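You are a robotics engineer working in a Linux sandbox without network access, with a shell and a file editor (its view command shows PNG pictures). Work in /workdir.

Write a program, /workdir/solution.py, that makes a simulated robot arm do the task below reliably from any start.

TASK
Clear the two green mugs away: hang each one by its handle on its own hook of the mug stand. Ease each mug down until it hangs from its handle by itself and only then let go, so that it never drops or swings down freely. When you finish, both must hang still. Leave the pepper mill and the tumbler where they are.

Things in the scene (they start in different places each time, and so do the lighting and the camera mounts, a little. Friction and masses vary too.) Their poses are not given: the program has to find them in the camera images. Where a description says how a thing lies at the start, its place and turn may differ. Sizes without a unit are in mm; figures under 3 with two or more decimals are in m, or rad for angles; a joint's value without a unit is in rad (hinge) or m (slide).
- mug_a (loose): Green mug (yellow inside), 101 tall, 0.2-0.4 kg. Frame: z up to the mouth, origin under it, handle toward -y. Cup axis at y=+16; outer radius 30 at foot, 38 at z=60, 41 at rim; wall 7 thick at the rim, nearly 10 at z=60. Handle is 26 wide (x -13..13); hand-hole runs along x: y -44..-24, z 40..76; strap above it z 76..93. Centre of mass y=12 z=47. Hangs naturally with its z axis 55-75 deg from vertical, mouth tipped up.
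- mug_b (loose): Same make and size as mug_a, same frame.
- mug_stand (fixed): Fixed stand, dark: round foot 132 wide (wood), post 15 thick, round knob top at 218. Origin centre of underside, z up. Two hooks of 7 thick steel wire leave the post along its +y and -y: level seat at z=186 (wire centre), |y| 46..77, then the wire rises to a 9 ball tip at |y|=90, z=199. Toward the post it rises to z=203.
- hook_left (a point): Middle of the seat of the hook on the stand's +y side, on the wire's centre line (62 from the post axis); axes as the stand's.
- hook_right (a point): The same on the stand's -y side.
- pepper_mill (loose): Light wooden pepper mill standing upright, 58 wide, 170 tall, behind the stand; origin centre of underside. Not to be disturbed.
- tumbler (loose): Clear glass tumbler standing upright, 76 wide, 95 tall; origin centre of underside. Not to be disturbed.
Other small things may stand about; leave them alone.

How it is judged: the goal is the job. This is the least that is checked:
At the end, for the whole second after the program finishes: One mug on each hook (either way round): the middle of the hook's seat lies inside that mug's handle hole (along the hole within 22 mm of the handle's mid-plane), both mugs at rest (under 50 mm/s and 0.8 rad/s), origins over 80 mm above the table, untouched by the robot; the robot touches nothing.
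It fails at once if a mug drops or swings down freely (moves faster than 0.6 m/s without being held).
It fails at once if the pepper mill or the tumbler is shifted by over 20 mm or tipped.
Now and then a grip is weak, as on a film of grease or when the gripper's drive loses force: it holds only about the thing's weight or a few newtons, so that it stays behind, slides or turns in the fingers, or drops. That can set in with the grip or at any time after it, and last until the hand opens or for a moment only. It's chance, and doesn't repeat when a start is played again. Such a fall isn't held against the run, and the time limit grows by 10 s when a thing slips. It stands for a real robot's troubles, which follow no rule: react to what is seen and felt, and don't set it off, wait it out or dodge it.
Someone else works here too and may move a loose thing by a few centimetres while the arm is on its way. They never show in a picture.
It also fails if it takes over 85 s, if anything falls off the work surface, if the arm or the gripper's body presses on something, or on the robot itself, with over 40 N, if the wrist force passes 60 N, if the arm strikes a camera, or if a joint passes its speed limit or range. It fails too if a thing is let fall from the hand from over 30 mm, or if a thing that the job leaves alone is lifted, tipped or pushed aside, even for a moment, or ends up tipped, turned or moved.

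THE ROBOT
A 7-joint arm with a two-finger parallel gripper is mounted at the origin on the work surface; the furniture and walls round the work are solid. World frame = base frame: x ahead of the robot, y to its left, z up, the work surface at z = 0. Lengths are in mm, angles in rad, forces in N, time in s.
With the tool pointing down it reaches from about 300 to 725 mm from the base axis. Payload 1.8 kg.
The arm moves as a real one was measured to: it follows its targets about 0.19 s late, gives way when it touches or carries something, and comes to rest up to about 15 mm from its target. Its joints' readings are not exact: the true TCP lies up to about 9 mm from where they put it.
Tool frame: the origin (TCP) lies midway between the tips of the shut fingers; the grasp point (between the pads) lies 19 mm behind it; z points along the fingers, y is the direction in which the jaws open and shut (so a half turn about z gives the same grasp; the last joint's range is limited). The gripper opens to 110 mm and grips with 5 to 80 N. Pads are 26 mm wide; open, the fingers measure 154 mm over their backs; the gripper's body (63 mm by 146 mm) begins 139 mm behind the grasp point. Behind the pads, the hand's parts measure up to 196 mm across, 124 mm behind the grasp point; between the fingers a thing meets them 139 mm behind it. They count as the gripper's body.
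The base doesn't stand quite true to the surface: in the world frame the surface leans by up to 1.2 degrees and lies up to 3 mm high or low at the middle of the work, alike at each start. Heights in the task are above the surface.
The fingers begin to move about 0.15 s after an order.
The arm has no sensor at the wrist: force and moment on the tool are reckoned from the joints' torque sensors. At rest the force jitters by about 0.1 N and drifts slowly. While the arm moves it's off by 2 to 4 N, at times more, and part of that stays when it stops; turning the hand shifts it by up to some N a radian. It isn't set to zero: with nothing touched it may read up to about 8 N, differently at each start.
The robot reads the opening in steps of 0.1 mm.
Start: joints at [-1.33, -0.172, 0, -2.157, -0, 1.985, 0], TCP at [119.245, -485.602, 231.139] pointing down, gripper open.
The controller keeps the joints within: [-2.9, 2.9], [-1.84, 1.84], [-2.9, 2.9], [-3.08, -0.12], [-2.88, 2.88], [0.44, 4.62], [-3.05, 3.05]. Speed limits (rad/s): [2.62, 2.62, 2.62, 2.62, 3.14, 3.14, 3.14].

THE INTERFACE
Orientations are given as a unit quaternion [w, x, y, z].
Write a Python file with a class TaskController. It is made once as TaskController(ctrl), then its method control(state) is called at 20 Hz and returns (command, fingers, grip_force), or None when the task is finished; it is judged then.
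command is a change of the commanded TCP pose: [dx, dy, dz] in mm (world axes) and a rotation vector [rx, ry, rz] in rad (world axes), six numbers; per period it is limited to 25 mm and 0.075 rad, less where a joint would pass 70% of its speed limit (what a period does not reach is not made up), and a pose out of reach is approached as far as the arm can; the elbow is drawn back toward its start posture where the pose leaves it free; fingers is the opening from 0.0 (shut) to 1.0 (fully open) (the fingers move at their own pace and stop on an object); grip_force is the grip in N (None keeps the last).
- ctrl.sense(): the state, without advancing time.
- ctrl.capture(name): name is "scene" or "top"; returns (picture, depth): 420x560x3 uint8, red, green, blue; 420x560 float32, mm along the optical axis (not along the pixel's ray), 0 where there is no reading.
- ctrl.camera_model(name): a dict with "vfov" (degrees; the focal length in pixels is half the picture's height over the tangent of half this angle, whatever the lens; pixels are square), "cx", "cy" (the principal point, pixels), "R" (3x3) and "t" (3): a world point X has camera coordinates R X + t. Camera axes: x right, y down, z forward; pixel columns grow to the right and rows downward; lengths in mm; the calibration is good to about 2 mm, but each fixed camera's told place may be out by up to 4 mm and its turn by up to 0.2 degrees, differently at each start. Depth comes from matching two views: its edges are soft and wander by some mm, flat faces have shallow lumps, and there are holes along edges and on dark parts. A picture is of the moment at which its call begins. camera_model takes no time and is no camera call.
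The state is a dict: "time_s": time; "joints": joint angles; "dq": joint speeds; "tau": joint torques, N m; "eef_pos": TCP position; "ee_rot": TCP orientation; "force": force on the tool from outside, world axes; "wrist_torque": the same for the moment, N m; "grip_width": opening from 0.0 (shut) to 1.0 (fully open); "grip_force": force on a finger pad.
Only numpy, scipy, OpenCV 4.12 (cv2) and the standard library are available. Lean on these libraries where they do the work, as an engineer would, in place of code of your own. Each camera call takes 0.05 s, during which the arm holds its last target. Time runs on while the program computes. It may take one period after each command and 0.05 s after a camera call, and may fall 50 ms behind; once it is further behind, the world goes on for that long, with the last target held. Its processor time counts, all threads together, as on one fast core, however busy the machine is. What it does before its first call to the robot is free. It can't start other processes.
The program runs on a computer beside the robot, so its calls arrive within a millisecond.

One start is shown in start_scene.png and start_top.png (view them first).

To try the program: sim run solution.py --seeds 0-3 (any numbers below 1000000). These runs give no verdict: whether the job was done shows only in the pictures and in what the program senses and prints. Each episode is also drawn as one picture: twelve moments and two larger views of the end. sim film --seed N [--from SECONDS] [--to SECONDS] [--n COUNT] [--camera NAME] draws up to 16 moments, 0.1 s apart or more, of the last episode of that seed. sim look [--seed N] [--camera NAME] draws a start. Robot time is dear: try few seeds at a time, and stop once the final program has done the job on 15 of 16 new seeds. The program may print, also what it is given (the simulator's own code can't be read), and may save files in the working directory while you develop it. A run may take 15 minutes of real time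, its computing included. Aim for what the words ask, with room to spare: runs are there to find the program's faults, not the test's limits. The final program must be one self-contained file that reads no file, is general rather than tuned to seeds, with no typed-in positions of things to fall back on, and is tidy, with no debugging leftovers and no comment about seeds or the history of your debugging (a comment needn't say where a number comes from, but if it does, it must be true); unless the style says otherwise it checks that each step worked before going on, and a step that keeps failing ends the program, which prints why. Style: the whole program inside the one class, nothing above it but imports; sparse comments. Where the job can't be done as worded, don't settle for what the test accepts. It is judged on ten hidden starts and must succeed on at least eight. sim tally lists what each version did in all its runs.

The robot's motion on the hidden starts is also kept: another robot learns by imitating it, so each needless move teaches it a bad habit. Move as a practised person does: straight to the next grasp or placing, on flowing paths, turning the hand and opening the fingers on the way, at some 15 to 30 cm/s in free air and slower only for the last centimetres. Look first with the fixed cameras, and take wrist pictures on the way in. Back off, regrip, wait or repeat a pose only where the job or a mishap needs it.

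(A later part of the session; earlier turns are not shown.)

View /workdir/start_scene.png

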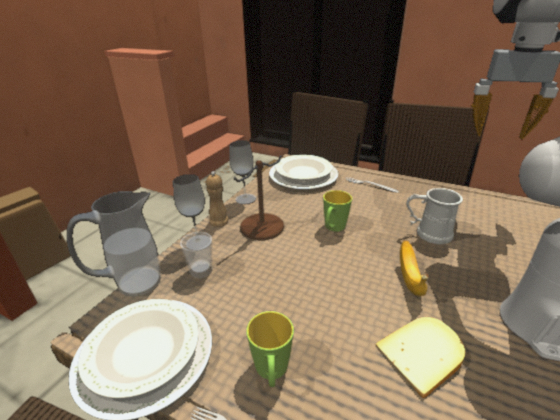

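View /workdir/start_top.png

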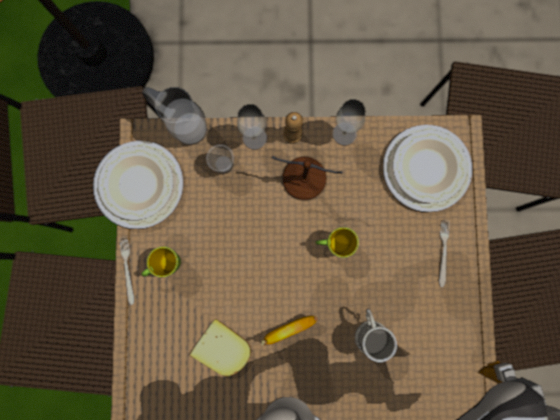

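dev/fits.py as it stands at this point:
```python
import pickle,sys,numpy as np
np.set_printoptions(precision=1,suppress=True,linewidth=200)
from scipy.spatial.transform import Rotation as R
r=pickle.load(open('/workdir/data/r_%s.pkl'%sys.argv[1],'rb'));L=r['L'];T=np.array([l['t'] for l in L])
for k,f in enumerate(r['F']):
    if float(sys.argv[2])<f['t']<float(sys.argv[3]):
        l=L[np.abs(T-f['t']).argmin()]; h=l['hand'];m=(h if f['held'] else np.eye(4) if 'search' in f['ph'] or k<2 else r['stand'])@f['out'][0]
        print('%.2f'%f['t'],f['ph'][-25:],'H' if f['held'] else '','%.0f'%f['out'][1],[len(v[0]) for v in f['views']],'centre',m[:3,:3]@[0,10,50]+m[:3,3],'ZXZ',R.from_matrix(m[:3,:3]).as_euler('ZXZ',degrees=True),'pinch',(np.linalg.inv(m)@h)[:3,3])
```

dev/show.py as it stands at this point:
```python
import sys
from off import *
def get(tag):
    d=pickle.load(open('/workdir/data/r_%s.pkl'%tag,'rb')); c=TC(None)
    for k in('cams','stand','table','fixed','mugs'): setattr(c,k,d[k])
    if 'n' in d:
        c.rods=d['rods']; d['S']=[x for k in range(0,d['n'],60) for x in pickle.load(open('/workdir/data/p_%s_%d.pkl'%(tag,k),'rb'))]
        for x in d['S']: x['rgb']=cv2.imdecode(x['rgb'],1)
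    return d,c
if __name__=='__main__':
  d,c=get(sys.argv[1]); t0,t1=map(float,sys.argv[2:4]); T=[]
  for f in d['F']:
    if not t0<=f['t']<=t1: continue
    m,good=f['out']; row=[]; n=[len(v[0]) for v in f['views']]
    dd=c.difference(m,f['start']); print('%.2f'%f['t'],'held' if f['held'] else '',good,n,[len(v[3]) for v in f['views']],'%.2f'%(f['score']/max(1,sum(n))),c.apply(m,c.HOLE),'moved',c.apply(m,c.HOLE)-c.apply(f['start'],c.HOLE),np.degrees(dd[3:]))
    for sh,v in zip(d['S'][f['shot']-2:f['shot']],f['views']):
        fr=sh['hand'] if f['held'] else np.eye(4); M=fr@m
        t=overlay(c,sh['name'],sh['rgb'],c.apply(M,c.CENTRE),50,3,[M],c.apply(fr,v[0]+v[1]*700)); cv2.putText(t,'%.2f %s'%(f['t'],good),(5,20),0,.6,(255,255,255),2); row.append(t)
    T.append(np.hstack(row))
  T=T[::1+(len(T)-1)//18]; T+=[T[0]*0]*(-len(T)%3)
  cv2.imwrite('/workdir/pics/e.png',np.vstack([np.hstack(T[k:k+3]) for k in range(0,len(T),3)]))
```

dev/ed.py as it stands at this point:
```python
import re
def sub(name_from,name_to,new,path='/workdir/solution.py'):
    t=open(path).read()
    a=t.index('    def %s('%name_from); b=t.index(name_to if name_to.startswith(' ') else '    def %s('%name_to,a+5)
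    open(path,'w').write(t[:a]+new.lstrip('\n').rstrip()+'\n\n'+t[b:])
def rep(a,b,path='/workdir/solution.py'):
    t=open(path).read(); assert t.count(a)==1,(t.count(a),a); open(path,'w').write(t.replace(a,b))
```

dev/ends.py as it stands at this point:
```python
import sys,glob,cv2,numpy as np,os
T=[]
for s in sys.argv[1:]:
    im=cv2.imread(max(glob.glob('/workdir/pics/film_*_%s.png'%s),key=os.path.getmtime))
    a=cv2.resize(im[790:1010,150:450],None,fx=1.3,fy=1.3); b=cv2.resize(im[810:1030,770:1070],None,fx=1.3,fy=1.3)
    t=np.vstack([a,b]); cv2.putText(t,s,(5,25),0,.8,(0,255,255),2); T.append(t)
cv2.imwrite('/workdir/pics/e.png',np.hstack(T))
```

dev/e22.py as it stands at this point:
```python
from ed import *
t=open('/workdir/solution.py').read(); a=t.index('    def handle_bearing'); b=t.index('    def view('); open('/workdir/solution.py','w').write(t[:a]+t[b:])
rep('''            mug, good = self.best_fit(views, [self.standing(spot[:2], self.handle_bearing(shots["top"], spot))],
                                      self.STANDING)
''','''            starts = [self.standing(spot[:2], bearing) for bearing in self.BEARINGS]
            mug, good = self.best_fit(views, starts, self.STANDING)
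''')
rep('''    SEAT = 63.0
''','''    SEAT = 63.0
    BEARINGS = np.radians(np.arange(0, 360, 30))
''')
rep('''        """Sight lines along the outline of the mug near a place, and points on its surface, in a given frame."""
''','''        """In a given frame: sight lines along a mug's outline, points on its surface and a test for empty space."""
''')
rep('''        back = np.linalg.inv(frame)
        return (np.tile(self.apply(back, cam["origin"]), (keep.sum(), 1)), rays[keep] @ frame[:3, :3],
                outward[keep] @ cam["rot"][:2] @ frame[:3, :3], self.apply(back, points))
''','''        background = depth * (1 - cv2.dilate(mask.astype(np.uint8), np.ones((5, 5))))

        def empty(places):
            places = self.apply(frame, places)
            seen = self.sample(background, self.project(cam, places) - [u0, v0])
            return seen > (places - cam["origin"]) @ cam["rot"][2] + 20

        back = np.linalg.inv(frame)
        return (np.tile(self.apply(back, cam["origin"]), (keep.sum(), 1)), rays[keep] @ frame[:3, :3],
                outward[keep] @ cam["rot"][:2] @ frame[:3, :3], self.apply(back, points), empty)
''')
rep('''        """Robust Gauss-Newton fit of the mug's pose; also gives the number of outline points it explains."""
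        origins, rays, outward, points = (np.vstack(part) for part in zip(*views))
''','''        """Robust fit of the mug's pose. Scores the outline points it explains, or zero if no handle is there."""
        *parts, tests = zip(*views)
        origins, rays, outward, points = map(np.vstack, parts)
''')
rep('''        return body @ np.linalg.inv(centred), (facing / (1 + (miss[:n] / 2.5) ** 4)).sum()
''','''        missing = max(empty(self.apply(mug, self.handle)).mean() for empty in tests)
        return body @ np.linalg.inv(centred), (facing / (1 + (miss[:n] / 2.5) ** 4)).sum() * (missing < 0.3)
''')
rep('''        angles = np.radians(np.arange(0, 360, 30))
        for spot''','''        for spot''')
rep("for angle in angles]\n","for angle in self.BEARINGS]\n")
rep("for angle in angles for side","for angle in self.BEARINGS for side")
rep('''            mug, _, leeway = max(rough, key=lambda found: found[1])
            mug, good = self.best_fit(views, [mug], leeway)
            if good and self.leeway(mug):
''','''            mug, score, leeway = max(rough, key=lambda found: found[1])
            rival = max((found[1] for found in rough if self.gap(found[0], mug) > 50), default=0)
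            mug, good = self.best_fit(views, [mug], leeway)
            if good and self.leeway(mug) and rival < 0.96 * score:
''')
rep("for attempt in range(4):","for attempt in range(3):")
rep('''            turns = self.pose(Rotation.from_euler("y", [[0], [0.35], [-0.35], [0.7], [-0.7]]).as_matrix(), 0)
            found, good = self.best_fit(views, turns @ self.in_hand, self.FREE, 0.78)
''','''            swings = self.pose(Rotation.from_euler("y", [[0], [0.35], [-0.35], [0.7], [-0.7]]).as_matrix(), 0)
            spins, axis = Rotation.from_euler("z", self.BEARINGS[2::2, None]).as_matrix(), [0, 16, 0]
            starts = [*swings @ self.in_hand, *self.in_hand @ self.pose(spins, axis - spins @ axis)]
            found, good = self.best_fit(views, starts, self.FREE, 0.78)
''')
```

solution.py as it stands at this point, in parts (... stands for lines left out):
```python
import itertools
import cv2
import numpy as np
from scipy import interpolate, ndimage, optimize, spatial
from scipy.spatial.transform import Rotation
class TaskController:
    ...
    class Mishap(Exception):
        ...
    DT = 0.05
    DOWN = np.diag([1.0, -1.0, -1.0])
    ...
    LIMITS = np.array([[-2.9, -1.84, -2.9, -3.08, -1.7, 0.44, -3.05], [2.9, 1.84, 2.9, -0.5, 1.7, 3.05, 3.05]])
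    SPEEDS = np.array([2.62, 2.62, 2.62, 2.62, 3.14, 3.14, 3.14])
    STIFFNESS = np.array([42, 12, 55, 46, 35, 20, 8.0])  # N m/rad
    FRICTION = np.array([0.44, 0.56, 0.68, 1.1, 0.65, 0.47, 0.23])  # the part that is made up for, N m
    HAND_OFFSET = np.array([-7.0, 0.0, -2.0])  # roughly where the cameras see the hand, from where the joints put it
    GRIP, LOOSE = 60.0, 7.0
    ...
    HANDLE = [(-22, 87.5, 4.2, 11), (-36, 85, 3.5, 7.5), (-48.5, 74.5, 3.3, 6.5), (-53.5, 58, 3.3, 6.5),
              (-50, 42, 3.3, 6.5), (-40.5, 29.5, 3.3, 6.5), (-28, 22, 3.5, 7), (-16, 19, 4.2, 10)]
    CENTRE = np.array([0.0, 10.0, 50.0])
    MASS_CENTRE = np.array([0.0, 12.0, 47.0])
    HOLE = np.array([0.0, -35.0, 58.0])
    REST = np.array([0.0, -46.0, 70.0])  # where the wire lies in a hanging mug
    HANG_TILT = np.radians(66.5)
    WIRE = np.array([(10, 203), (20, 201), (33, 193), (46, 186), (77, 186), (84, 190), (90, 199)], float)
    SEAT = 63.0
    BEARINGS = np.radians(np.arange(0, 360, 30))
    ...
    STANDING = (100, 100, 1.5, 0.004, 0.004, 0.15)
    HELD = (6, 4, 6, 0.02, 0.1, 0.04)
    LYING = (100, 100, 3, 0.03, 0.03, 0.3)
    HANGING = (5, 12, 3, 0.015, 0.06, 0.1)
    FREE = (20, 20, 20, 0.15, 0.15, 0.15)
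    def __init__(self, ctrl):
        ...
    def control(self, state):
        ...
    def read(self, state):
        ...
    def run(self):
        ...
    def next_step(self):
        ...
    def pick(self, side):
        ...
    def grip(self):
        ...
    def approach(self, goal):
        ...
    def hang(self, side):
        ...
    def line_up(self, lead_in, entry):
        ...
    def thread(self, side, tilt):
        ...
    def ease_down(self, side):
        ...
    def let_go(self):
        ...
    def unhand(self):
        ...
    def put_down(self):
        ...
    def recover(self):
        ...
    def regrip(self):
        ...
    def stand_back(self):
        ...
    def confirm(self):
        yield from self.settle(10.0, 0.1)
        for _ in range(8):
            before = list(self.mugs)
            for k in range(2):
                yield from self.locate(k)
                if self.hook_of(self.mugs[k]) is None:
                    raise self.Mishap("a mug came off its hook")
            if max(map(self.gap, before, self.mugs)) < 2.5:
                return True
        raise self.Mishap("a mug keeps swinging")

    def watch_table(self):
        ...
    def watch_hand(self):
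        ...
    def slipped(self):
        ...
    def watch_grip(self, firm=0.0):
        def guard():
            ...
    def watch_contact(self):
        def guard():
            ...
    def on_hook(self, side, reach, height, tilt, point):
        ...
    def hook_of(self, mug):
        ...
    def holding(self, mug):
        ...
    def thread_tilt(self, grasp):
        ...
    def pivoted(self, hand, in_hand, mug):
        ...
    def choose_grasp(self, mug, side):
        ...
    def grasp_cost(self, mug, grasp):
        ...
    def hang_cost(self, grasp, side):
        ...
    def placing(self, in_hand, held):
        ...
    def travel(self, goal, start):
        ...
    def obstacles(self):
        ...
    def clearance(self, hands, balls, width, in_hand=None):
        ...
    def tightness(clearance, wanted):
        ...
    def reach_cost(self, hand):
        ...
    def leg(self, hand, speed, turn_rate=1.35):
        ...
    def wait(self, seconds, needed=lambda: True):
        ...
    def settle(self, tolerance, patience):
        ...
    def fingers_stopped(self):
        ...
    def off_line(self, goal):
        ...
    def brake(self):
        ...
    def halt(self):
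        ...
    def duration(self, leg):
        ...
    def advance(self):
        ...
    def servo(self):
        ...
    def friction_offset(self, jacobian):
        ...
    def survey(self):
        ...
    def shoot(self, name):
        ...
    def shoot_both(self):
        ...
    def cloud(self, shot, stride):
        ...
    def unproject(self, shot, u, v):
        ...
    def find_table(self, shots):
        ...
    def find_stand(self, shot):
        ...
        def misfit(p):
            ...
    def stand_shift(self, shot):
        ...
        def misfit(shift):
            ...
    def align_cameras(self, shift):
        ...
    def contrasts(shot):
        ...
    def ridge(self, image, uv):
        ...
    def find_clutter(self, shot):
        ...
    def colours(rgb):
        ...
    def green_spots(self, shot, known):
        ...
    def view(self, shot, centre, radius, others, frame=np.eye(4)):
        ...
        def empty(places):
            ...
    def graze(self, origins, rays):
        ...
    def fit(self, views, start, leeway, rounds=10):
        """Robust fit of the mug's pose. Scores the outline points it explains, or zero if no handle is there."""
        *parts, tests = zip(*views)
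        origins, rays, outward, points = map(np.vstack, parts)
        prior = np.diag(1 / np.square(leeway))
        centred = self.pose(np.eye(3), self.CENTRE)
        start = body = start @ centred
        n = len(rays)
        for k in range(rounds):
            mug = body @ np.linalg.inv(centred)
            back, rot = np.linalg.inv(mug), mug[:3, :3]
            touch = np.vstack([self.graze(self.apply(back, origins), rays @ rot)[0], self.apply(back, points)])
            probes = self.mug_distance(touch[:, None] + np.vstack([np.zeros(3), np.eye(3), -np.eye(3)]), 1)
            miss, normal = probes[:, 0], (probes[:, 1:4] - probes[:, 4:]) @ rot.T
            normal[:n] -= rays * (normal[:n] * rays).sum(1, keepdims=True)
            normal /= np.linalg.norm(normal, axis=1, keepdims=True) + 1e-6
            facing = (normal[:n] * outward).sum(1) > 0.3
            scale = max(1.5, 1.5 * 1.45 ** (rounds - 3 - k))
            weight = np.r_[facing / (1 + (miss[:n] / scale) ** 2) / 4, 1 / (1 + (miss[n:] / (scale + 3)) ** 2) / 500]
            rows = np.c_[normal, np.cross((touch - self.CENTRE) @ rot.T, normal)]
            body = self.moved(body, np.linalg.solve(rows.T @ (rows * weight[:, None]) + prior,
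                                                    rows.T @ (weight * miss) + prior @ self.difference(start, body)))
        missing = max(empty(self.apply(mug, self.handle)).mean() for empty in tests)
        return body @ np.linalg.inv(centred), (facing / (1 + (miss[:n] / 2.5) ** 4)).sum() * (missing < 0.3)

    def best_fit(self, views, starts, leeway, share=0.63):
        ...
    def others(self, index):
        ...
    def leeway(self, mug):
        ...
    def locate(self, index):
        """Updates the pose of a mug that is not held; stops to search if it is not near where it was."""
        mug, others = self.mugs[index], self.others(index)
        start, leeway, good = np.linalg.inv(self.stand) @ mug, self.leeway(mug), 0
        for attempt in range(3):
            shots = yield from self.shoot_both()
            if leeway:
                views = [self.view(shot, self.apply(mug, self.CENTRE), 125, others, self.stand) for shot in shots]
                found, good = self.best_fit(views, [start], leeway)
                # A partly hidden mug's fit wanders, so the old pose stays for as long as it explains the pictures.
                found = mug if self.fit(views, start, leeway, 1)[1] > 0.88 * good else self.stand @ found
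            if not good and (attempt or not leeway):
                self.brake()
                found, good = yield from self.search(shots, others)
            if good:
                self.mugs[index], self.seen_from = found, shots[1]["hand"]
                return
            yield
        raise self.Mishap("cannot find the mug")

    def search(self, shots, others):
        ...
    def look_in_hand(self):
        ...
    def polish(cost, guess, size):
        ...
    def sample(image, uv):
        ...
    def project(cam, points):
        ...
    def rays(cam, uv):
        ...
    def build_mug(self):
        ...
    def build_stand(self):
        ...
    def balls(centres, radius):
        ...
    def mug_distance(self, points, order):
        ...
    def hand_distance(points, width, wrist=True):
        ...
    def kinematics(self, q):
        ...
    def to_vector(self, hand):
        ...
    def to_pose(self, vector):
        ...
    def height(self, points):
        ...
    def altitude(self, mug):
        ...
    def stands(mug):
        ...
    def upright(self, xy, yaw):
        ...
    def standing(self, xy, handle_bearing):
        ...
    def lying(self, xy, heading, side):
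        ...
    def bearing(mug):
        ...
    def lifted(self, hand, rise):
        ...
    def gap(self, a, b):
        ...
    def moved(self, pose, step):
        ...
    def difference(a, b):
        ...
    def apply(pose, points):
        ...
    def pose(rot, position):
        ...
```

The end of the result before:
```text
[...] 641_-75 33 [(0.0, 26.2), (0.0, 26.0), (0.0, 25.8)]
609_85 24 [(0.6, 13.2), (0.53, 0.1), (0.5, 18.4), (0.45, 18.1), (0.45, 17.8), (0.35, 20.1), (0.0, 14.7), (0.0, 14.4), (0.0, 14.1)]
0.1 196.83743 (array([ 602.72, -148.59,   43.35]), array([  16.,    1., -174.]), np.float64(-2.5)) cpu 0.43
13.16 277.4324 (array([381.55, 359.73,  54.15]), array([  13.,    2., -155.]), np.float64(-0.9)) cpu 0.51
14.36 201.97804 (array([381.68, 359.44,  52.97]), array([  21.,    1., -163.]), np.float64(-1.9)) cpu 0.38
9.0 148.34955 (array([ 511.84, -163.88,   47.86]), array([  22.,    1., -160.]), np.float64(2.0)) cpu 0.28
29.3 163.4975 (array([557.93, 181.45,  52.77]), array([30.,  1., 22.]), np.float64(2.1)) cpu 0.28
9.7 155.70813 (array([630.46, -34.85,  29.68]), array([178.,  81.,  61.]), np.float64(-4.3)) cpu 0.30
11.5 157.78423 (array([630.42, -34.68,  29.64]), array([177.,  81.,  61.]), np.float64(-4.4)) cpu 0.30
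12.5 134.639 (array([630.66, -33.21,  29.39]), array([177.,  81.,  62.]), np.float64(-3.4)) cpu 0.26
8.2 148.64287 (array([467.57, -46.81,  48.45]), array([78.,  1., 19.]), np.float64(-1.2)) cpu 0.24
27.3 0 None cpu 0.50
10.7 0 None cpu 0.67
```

```bash
cd /workdir/dev && sed -i 's/(missing < 0.3)/(missing < 0.2)/' ../solution.py; python3 fits.py 614_83 25 31; python3 fits.py 618_-66 9 12.5; cat > srch2.py <<'E'
from show import *
import v21
from scipy.spatial.transform import Rotation as R
for tag,t0,t1 in(('614_83',26.5,29.5),('618_-66',9.5,12.2)):
  d,c=get(tag); o=v21.TaskController(None); o.__dict__.update({k:v for k,v in c.__dict__.items() if k in('cams','stand','table','rods')}); last=None
  for f in d['F']:
    if not t0<f['t']<t1 or f['shot']==last: continue
    last=f['shot']; shots=[dict(sh) for sh in d['S'][f['shot']-2:f['shot']]]
    for sh in shots: sh['cam']=c.cams[sh['name']]; sh['rgb']=sh['rgb'].astype(np.float32); sh['depth']=sh['depth'].astype(np.float32)
    oth=[x for j,x in enumerate(f['mugs']) if j!=f['active']]
    print(tag,round(f['t'],1),[drain(k.search(shots,oth))[1] for k in (o,c)])
    for spot in c.green_spots(shots[0],oth):
        views=[c.view(sh,spot,130,oth) for sh in shots]
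        for s in(-1,1):
            m,sc=c.fit(views,c.on_hook(s,63,186,c.HANG_TILT,c.REST),c.HANGING)
            if sc>20: print('    ',s,sc,[len(v[0]) for v in views],[v[4](c.apply(m,c.handle)).mean() for v in views],c.apply(np.linalg.inv(m)@c.stand,[0,62*s,186]))
E
python3 srch2.py
```

```text
26.99 ck/locate/shoot_both/wait  0 [91, 71] centre [604.5 144.7 135.6] ZXZ [ -77.2   49.9 -179.8] pinch [ 20.6 -17.4 179.6]
27.24 ck/locate/shoot_both/wait  0 [103, 63] centre [617.  147.  120.2] ZXZ [ -76.8   61.7 -180. ] pinch [ 22.5 -46.9 190.4]
27.80 /stand_back/locate/search  0 [102, 64] centre [617.1 147.3 114.5] ZXZ [-77.8  69.9 179.8] pinch [ 21.7 -71.2 183.6]
28.30 /stand_back/locate/search  0 [103, 62] centre [617.4 147.3 114.8] ZXZ [-77.6  67.7 179. ] pinch [ 22.  -64.9 186.6]
28.55 ck/locate/shoot_both/wait  148 [91, 64] centre [596.1 143.2 126.9] ZXZ [-78.6  54.9 178.6] pinch [ 19.8 -34.1 175.1]
28.95 rm/locate/shoot_both/wait  118 [125, 14] centre [621.2  20.4 124.4] ZXZ [-79.1  67.6 178. ] pinch [145.6 -57.3 164.8]
29.15 rm/locate/shoot_both/wait  147 [91, 65] centre [599.  143.5 125.5] ZXZ [-78.6  58.3 178.7] pinch [ 20.1 -40.9 175.4]
29.35 rm/locate/shoot_both/wait  116 [111, 20] centre [622.   20.6 123.5] ZXZ [-78.7  63.2 177.8] pinch [146.  -48.9 170.1]
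29.55 rm/locate/shoot_both/wait  126 [101, 67] centre [609.6 145.8 122.3] ZXZ [-78.   65.3 178.8] pinch [ 21.1 -54.1 179.3]
29.75 rm/locate/shoot_both/wait  118 [119, 22] centre [621.   20.6 124.9] ZXZ [-78.5  67.6 178.1] pinch [146.2 -57.8 163. ]
29.95 rm/locate/shoot_both/wait  147 [96, 70] centre [605.9 144.7 125.1] ZXZ [-78.7  64.5 178.6] pinch [ 20.4 -51.4 175.7]
30.15 rm/locate/shoot_both/wait  118 [111, 14] centre [621.1  20.6 124.3] ZXZ [-78.7  67.1 178.1] pinch [145.9 -56.9 164.5]
30.35 rm/locate/shoot_both/wait  154 [98, 69] centre [604.  144.3 125. ] ZXZ [-78.6  63.1 178.4] pinch [ 20.7 -49.1 175.5]
10.37 ck/locate/shoot_both/wait  0 [50, 81] centre [ 581.4 -125.6  138.4] ZXZ [-105.    50.9 -179.1] pinch [ 25.  -35.6 165.3]
10.62 ck/locate/shoot_both/wait  0 [84, 95] centre [ 583.1 -131.3  128.7] ZXZ [-110.9   55.7  179.9] pinch [ 23.4 -48.  171.8]
11.25 /stand_back/locate/search  0 [84, 95] centre [ 604.3 -138.8  119.1] ZXZ [-109.5   67.8  178.4] pinch [ 28.7 -68.3 177.9]
11.80 /stand_back/locate/search  0 [84, 95] centre [ 604.3 -138.8  119.1] ZXZ [-109.5   67.8  178.4] pinch [ 29.7 -68.7 178. ]
12.05 ck/locate/shoot_both/wait  99 [53, 85] centre [ 582.9 -128.1  132.1] ZXZ [-106.    57.3 -179.1] pinch [ 27.7 -49.9 162.8]
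12.25 pick  135 [71, 86] centre [ 594.1 -133.   127.3] ZXZ [-107.3   67.  -178.8] pinch [ 26.9 -67.7 164.9]
614_83 27.0 [np.float32(103.59099), np.float32(103.59099)]
     -1 98.9776 [91, 70] [np.float64(0.0), np.float64(0.0)] [-124.19  -43.02   75.54]
     1 104.43519 [91, 70] [np.float64(0.0), np.float64(0.0)] [  0.13 -38.61  77.04]
614_83 27.2 [0, 0]
     -1 87.2916 [102, 63] [np.float64(0.0), np.float64(0.075)] [-126.75  -44.86   68.37]
614_83 28.6 [np.float32(150.44405), np.float32(150.44405)]
     -1 149.2135 [91, 66] [np.float64(0.0), np.float64(0.0)] [-123.33  -47.58   78.22]
     1 150.18637 [91, 66] [np.float64(0.0), np.float64(0.0)] [  0.46 -46.52  73.88]
614_83 28.9 [0, 0]
     -1 118.322556 [101, 66] [np.float64(0.0), np.float64(0.0)] [-125.29  -44.38   87.5 ]
     1 120.09375 [101, 66] [np.float64(0.0), np.float64(0.025)] [ -1.24 -46.94  82.41]
614_83 29.1 [np.float32(147.39029), np.float32(147.39029)]
     -1 145.77051 [92, 65] [np.float64(0.0), np.float64(0.0)] [-123.84  -46.05   78.85]
     1 146.53278 [92, 65] [np.float64(0.0), np.float64(0.0)] [ -0.18 -46.45  73.49]
614_83 29.4 [np.float32(124.04254), np.float32(124.04254)]
     -1 79.60423 [96, 71] [np.float64(0.0), np.float64(0.075)] [-127.31  -42.93   53.24]
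     1 121.09877 [96, 71] [np.float64(0.0), np.float64(0.0)] [ -0.44 -43.86  74.06]
618_-66 10.4 [0, 0]
     -1 72.251205 [50, 80] [np.float64(0.0), np.float64(0.0)] [  2.75 -41.56  61.88]
618_-66 10.6 [0, 0]
     -1 88.1593 [84, 97] [np.float64(0.0), np.float64(0.075)] [ 12.42 -46.55  77.32]
     1 103.98417 [84, 97] [np.float64(0.0), np.float64(0.05)] [133.63 -43.15  85.14]
618_-66 12.1 [np.float32(105.20734), np.float32(105.20734)]
     -1 104.65956 [53, 84] [np.float64(0.0), np.float64(0.0)] [  4.19 -43.63  61.35]
```

```bash
cd /workdir/dev && cat > e23.py <<'E'
from ed import *
rep("for attempt in range(3):","for attempt in range(4):")
rep('''        for _ in range(8):
            before = list(self.mugs)
''','''        calm_looks_needed = 1
        for _ in range(20):
            before = list(self.mugs)
''')
rep('''            if max(map(self.gap, before, self.mugs)) < 2.5:
                return True
''','''            calm_looks_needed = calm_looks_needed - 1 if max(map(self.gap, before, self.mugs)) < 2.5 else 2
            if not calm_looks_needed:
                return True
''')
E
python3 e23.py; python3 - <<'E'
from show import *
d,c=get('609_85'); shots=[dict(s) for s in d['S'][:2]]
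for sh in shots: sh['cam']=c.cams[sh['name']]; sh['rgb']=sh['rgb'].astype(np.float32); sh['depth']=sh['depth'].astype(np.float32)
for spot in c.green_spots(shots[0],()):
    views=[c.view(s,spot,130,()) for s in shots]
    print(sorted([(round(float(s)),round(np.degrees(c.bearing(m)))) for m,s in (c.fit(views,c.standing(spot[:2],b),c.STANDING) for b in c.BEARINGS)])[::-1])
E
awk 'length>120{print FNR}' ../solution.py; cd ..; sim run solution.py --seeds 300-303; python3 dev/ends.py 300 301 302 303
```

View /workdir/pics/e.png

```text
[(197, 112), (196, 111), (195, 115), (0, 56), (0, 21), (0, -15), (0, -34), (0, -59), (0, -91), (0, -109), (0, -144), (0, -173)]
[(277, 128), (275, 128), (0, 154), (0, 101), (0, 85), (0, 33), (0, -2), (0, -28), (0, -57), (0, -89), (0, -120), (0, -157)]
seed 300: ran (26.82 s, 0.38 s of it while the program computed)
  peaks (forces smoothed over 0.04 s; joint_speed as a share of its limit): {'wrist_N': 4.97, 'joint_speed': 0.37}; upsets: ['mug_a was moved 15 mm at 2.8 s']
  printed:
    Both mugs hang.
seed 301: ran (24.72 s, 0.37 s of it while the program computed)
  peaks (forces smoothed over 0.04 s; joint_speed as a share of its limit): {'wrist_N': 4.17, 'joint_speed': 0.39}; upsets: ['mug_a was moved 23 mm at 2.1 s']
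  printed:
    Both mugs hang.
seed 302: ran (26.39 s, 0.34 s of it while the program computed)
  peaks (forces smoothed over 0.04 s; joint_speed as a share of its limit): {'wrist_N': 4.55, 'joint_speed': 0.4}; upsets: ['mug_a was moved 35 mm at 7.6 s']
  printed:
    Both mugs hang.
seed 303: ran (26.47 s, 0.42 s of it while the program computed)
  peaks (forces smoothed over 0.04 s; joint_speed as a share of its limit): {'wrist_N': 4.32, 'joint_speed': 0.35}
  printed:
    6.3 s: the grip went weak
    17.2 s: the grip went weak
    Both mugs hang.
seed 300 drawn, picture: /workdir/pics/film_78_300.png
seed 301 drawn, picture: /workdir/pics/film_78_301.png
seed 302 drawn, picture: /workdir/pics/film_78_302.png
seed 303 drawn, picture: /workdir/pics/film_78_303.png
4 run
```

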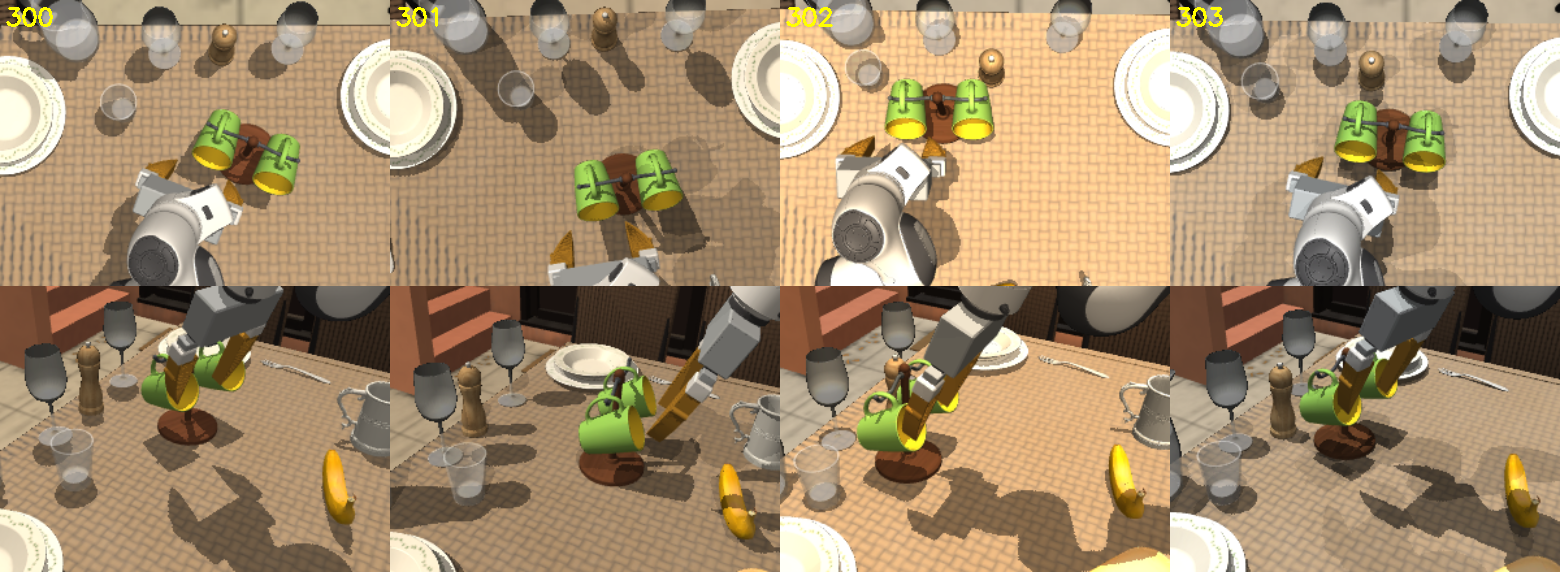

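```bash
cd /workdir && sim run solution.py --seeds 304-309; python3 dev/ends.py 304 305 306 307 308 309; python3 -c "
import cv2;i=cv2.imread('pics/e.png');cv2.imwrite('pics/e.png',cv2.resize(i,None,fx=.8,fy=.8,interpolation=cv2.INTER_AREA))"
```

View /workdir/pics/e.png

```text
seed 304: ran (24.57 s, 0.53 s of it while the program computed)
  peaks (forces smoothed over 0.04 s; joint_speed as a share of its limit): {'wrist_N': 4.89, 'joint_speed': 0.3}
  printed:
    Both mugs hang.
seed 305: ran (25.92 s, 0.42 s of it while the program computed)
  peaks (forces smoothed over 0.04 s; joint_speed as a share of its limit): {'wrist_N': 3.83, 'joint_speed': 0.36}; upsets: ['mug_a was moved 32 mm at 2.0 s']
  printed:
    Both mugs hang.
seed 306: ran (25.17 s, 0.42 s of it while the program computed)
  peaks (forces smoothed over 0.04 s; joint_speed as a share of its limit): {'wrist_N': 5.04, 'joint_speed': 0.32}; upsets: ['mug_a was moved 31 mm at 1.8 s']
  printed:
    Both mugs hang.
seed 307: ran (27.48 s, 0.48 s of it while the program computed)
  peaks (forces smoothed over 0.04 s; joint_speed as a share of its limit): {'wrist_N': 4.54, 'joint_speed': 0.42}
  printed:
    Both mugs hang.
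seed 308: ran (25.32 s, 0.47 s of it while the program computed)
  peaks (forces smoothed over 0.04 s; joint_speed as a share of its limit): {'wrist_N': 3.58, 'joint_speed': 0.34}; upsets: ['mug_a was moved 21 mm at 13.5 s']
  printed:
    Both mugs hang.
seed 309: ran (26.31 s, 0.46 s of it while the program computed)
  peaks (forces smoothed over 0.04 s; joint_speed as a share of its limit): {'wrist_N': 5.35, 'joint_speed': 0.37}
  printed:
    5.4 s: the grip went weak
    Both mugs hang.
seed 304 drawn, picture: /workdir/pics/film_84_304.png
seed 305 drawn, picture: /workdir/pics/film_84_305.png
seed 306 drawn, picture: /workdir/pics/film_84_306.png
seed 307 drawn, picture: /workdir/pics/film_84_307.png
seed 308 drawn, picture: /workdir/pics/film_84_308.png
seed 309 drawn, picture: /workdir/pics/film_84_309.png
6 run
```

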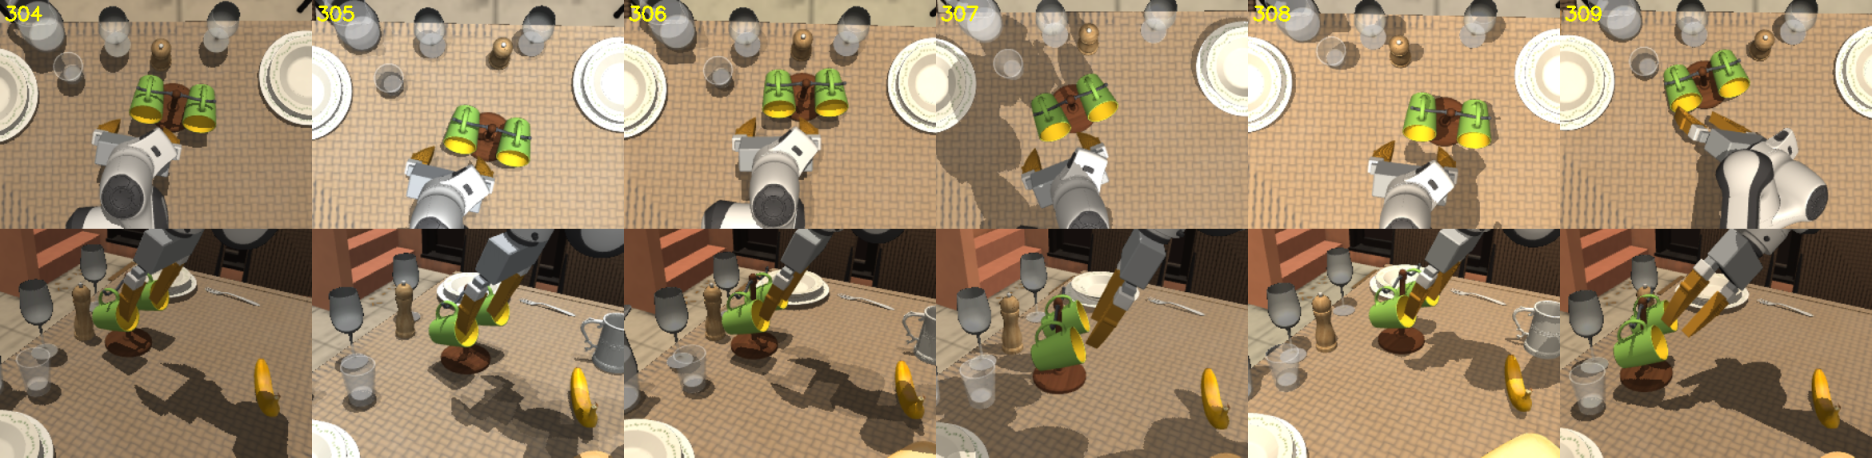

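```bash
cd /workdir && sim run solution.py --seeds 310-315; python3 dev/ends.py 310 311 312 313 314 315; python3 -c "
import cv2;i=cv2.imread('pics/e.png');cv2.imwrite('pics/e.png',cv2.resize(i,None,fx=.8,fy=.8,interpolation=cv2.INTER_AREA))"; sim tally
```

View /workdir/pics/e.png

```text
seed 310: ran (24.71 s, 0.41 s of it while the program computed)
  peaks (forces smoothed over 0.04 s; joint_speed as a share of its limit): {'wrist_N': 4.31, 'joint_speed': 0.37}
  printed:
    Both mugs hang.
seed 311: ran (26.78 s, 0.53 s of it while the program computed)
  peaks (forces smoothed over 0.04 s; joint_speed as a share of its limit): {'wrist_N': 5.2, 'joint_speed': 0.45}
  printed:
    Both mugs hang.
seed 312: ran (27.55 s, 0.4 s of it while the program computed)
  peaks (forces smoothed over 0.04 s; joint_speed as a share of its limit): {'wrist_N': 3.97, 'joint_speed': 0.42}; upsets: ['mug_a was moved 31 mm at 2.7 s']
  printed:
    Both mugs hang.
seed 313: ran (25.88 s, 0.43 s of it while the program computed)
  peaks (forces smoothed over 0.04 s; joint_speed as a share of its limit): {'wrist_N': 5.19, 'joint_speed': 0.42}; upsets: ['mug_a was moved 16 mm at 2.3 s']
  printed:
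    Both mugs hang.
seed 314: ran (24.12 s, 0.37 s of it while the program computed)
  peaks (forces smoothed over 0.04 s; joint_speed as a share of its limit): {'wrist_N': 4.8, 'joint_speed': 0.32}; upsets: ['mug_a was moved 18 mm at 12.4 s']
  printed:
    Both mugs hang.
seed 315: ran (25.79 s, 0.39 s of it while the program computed)
  peaks (forces smoothed over 0.04 s; joint_speed as a share of its limit): {'wrist_N': 5.15, 'joint_speed': 0.39}
  printed:
    Both mugs hang.
seed 310 drawn, picture: /workdir/pics/film_90_310.png
seed 311 drawn, picture: /workdir/pics/film_90_311.png
seed 312 drawn, picture: /workdir/pics/film_90_312.png
seed 313 drawn, picture: /workdir/pics/film_90_313.png
seed 314 drawn, picture: /workdir/pics/film_90_314.png
seed 315 drawn, picture: /workdir/pics/film_90_315.png
6 run
versions 1-11: 22 runs
version 12, dev/inj_a.py: 1 runs, on seeds 3; peak wrist force 15 N, highest fall 34 mm, largest shift of a thing to be left alone 1 mm
version 13, dev/inj_b.py: 1 runs, on seeds 7; peak wrist force 5 N, highest fall 23 mm, largest shift of a thing to be left alone 0 mm
version 14, dev/inj_a.py: 1 runs, on seeds 3; peak wrist force 6 N, highest fall 42 mm, largest shift of a thing to be left alone 1 mm
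version 15, dev/inj_b.py: 1 runs, on seeds 4; peak wrist force 10 N, highest fall 2 mm, largest shift of a thing to be left alone 0 mm
version 16, dev/logged.py: 1 runs, on seeds 2; peak wrist force 5 N, highest fall 0 mm, largest shift of a thing to be left alone 1 mm
version 17, solution.py: 4 runs, on seeds 100-103; peak wrist force 6 N, highest fall 1 mm, largest shift of a thing to be left alone 1 mm
version 18, dev/grab2.py: 24 runs, on seeds 8-27,100-103; peak wrist force 0 N, highest fall 0 mm, largest shift of a thing to be left alone 3 mm
version 19, dev/logged.py: 4 runs, on seeds 10-11,16-17; peak wrist force 5 N, highest fall 0 mm, largest shift of a thing to be left alone 2 mm
version 20, dev/logged.py: 2 runs, on seeds 13,24; peak wrist force 5 N, highest fall 0 mm, largest shift of a thing to be left alone 2 mm
version 21, solution.py: 12 runs, on seeds 200-211; peak wrist force 6 N, highest fall 2 mm, largest shift of a thing to be left alone 2 mm
version 22, dev/logged.py: 1 runs, on seeds 210; peak wrist force 4 N, highest fall 0 mm, largest shift of a thing to be left alone 2 mm
version 23, solution.py as it stands: 16 runs, on seeds 300-315; peak wrist force 5 N, highest fall 0 mm, largest shift of a thing to be left alone 2 mm
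```

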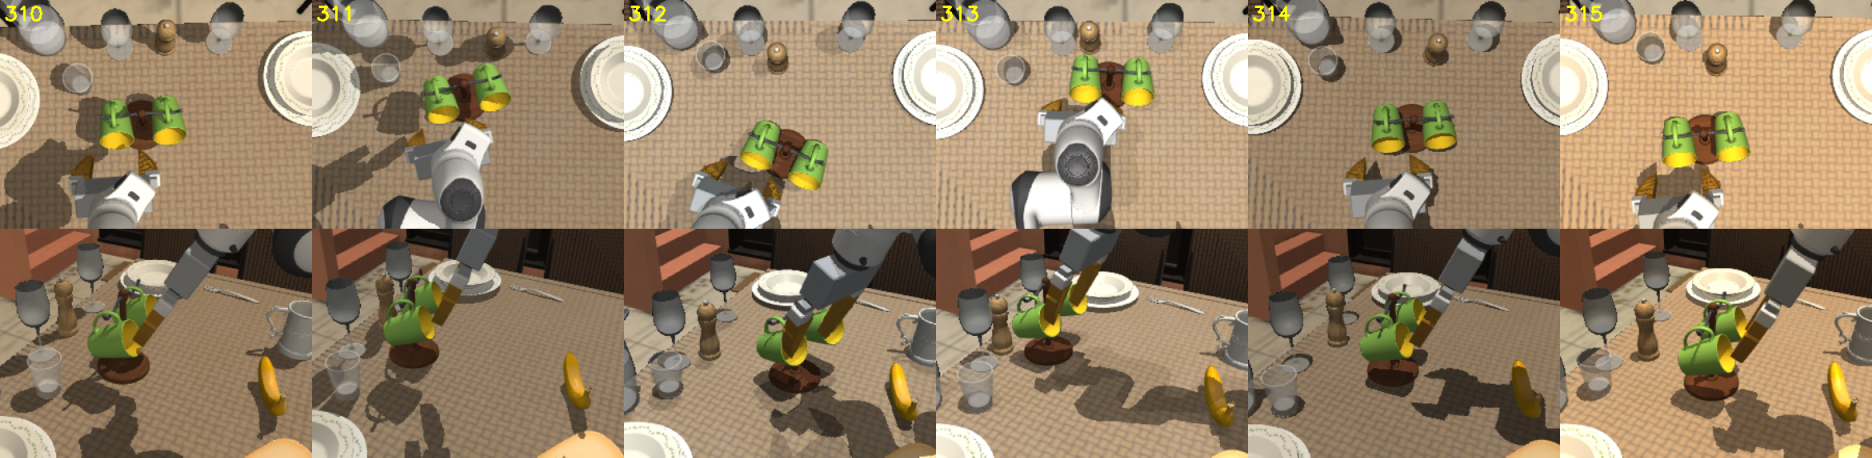

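```bash
cd /workdir && sim film --seed 315 --from 19.6 --to 25.7 --n 16; grep -n "#" solution.py | cut -c1-150; grep -nE "open\(|pickle|seed|print" solution.py; head -9 solution.py
```

View /workdir/pics/part_10_315.png

```text
picture: /workdir/pics/part_10_315.png
17:    # Joint ranges; those of joints 4 to 6 are cut short of the poses where the arm is singular.
20:    STIFFNESS = np.array([42, 12, 55, 46, 35, 20, 8.0])  # N m/rad
21:    FRICTION = np.array([0.44, 0.56, 0.68, 1.1, 0.65, 0.47, 0.23])  # the part that is made up for, N m
22:    HAND_OFFSET = np.array([-7.0, 0.0, -2.0])  # roughly where the cameras see the hand, from where the joints put it
24:    # Handle centre line in the mug frame: y, z, half thickness, half width.
30:    REST = np.array([0.0, -46.0, 70.0])  # where the wire lies in a hanging mug
35:    # How far a fitted pose is expected to stray from its start: three shifts, three turns.
51:        self.seen_from = np.eye(4)  # where the hand was at the last good look
82:    # ---------------------------------------------------------------- the job
110:        # Right side first: a mug on the left hook would hide the right one from the scene camera.
230:            # The strap must lie on the wire: at the mouth's end of the hole the wire would only push sideways.
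273:        if abs(x) < 50 and z > 150:  # off the hook first
401:    # ---------------------------------------------------------------- planning
418:        # The hand leans back far enough for the top camera to see the handle.
471:        # A fallen mug has to be turned anyway, and is best left with its handle to the left.
544:    # ---------------------------------------------------------------- motion
602:        # Where the lagging arm should be by now.
608:        # A camera call takes a period, which is made up for here.
625:        # Stay inside the robot's own limits, since it would silently drop the excess.
637:    # ---------------------------------------------------------------- vision
705:        # The foot is a red-brown disc at table height, within the arm's reach.
787:        # Thin rims read too low, so tall things get a lid above their highest reading nearby.
827:        # A finger can cut the yellow mouth off from the green outside; its depth still puts it on the mug.
833:        # Of the holes in the mask only the handle's is real, and that one is bordered by green.
931:                # A partly hidden mug's fit wanders, so the old pose stays for as long as it explains the pictures.
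994:    # ---------------------------------------------------------------- shapes and geometry
88:            print("Stopped:", why)
94:                    print("Both mugs hang.")
99:                    print(f"{self.now:.1f} s: {why}")
101:                        print("Stopped: too many failed attempts.")
185:            print(f"{self.now:.1f} s: the handle caught on the hook")
import itertools

import cv2
import numpy as np
from scipy import interpolate, ndimage, optimize, spatial
from scipy.spatial.transform import Rotation


class TaskController:
```

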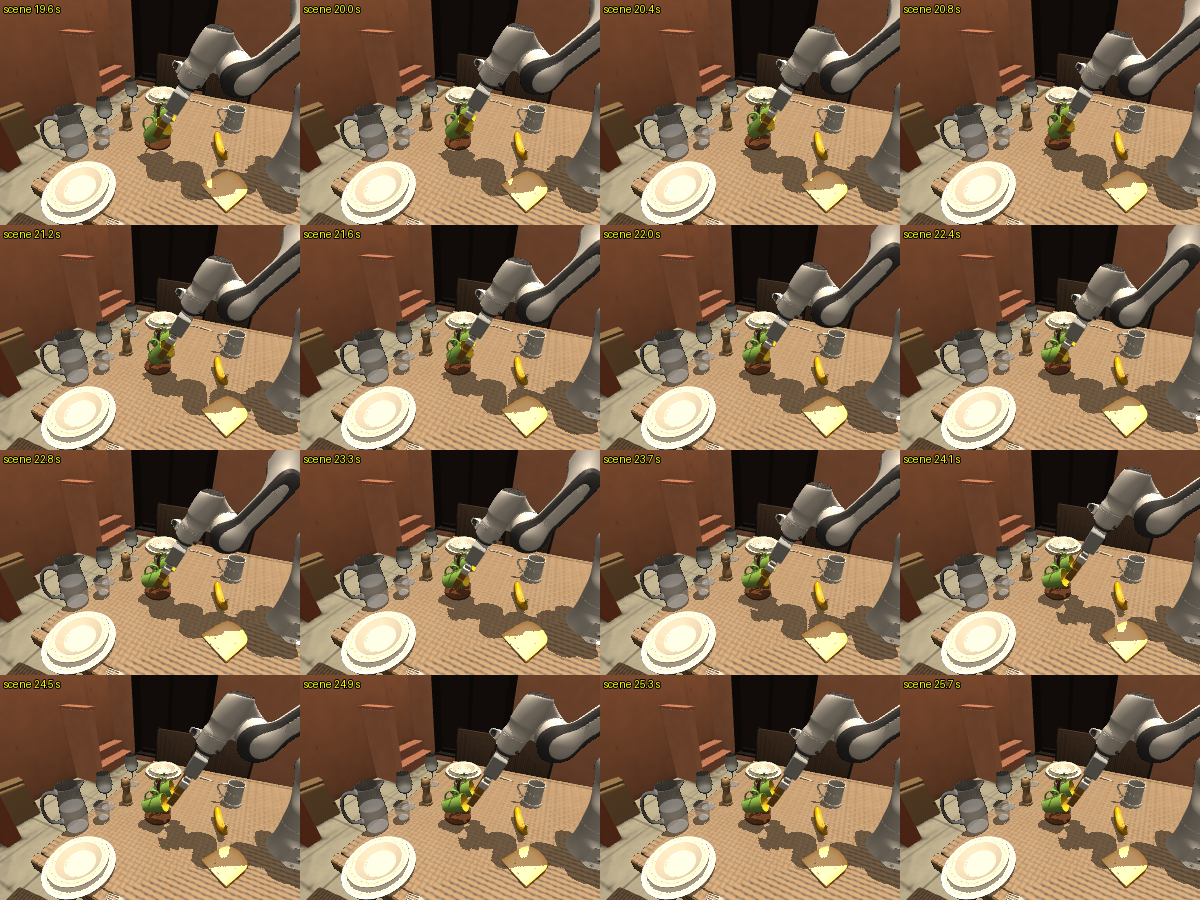

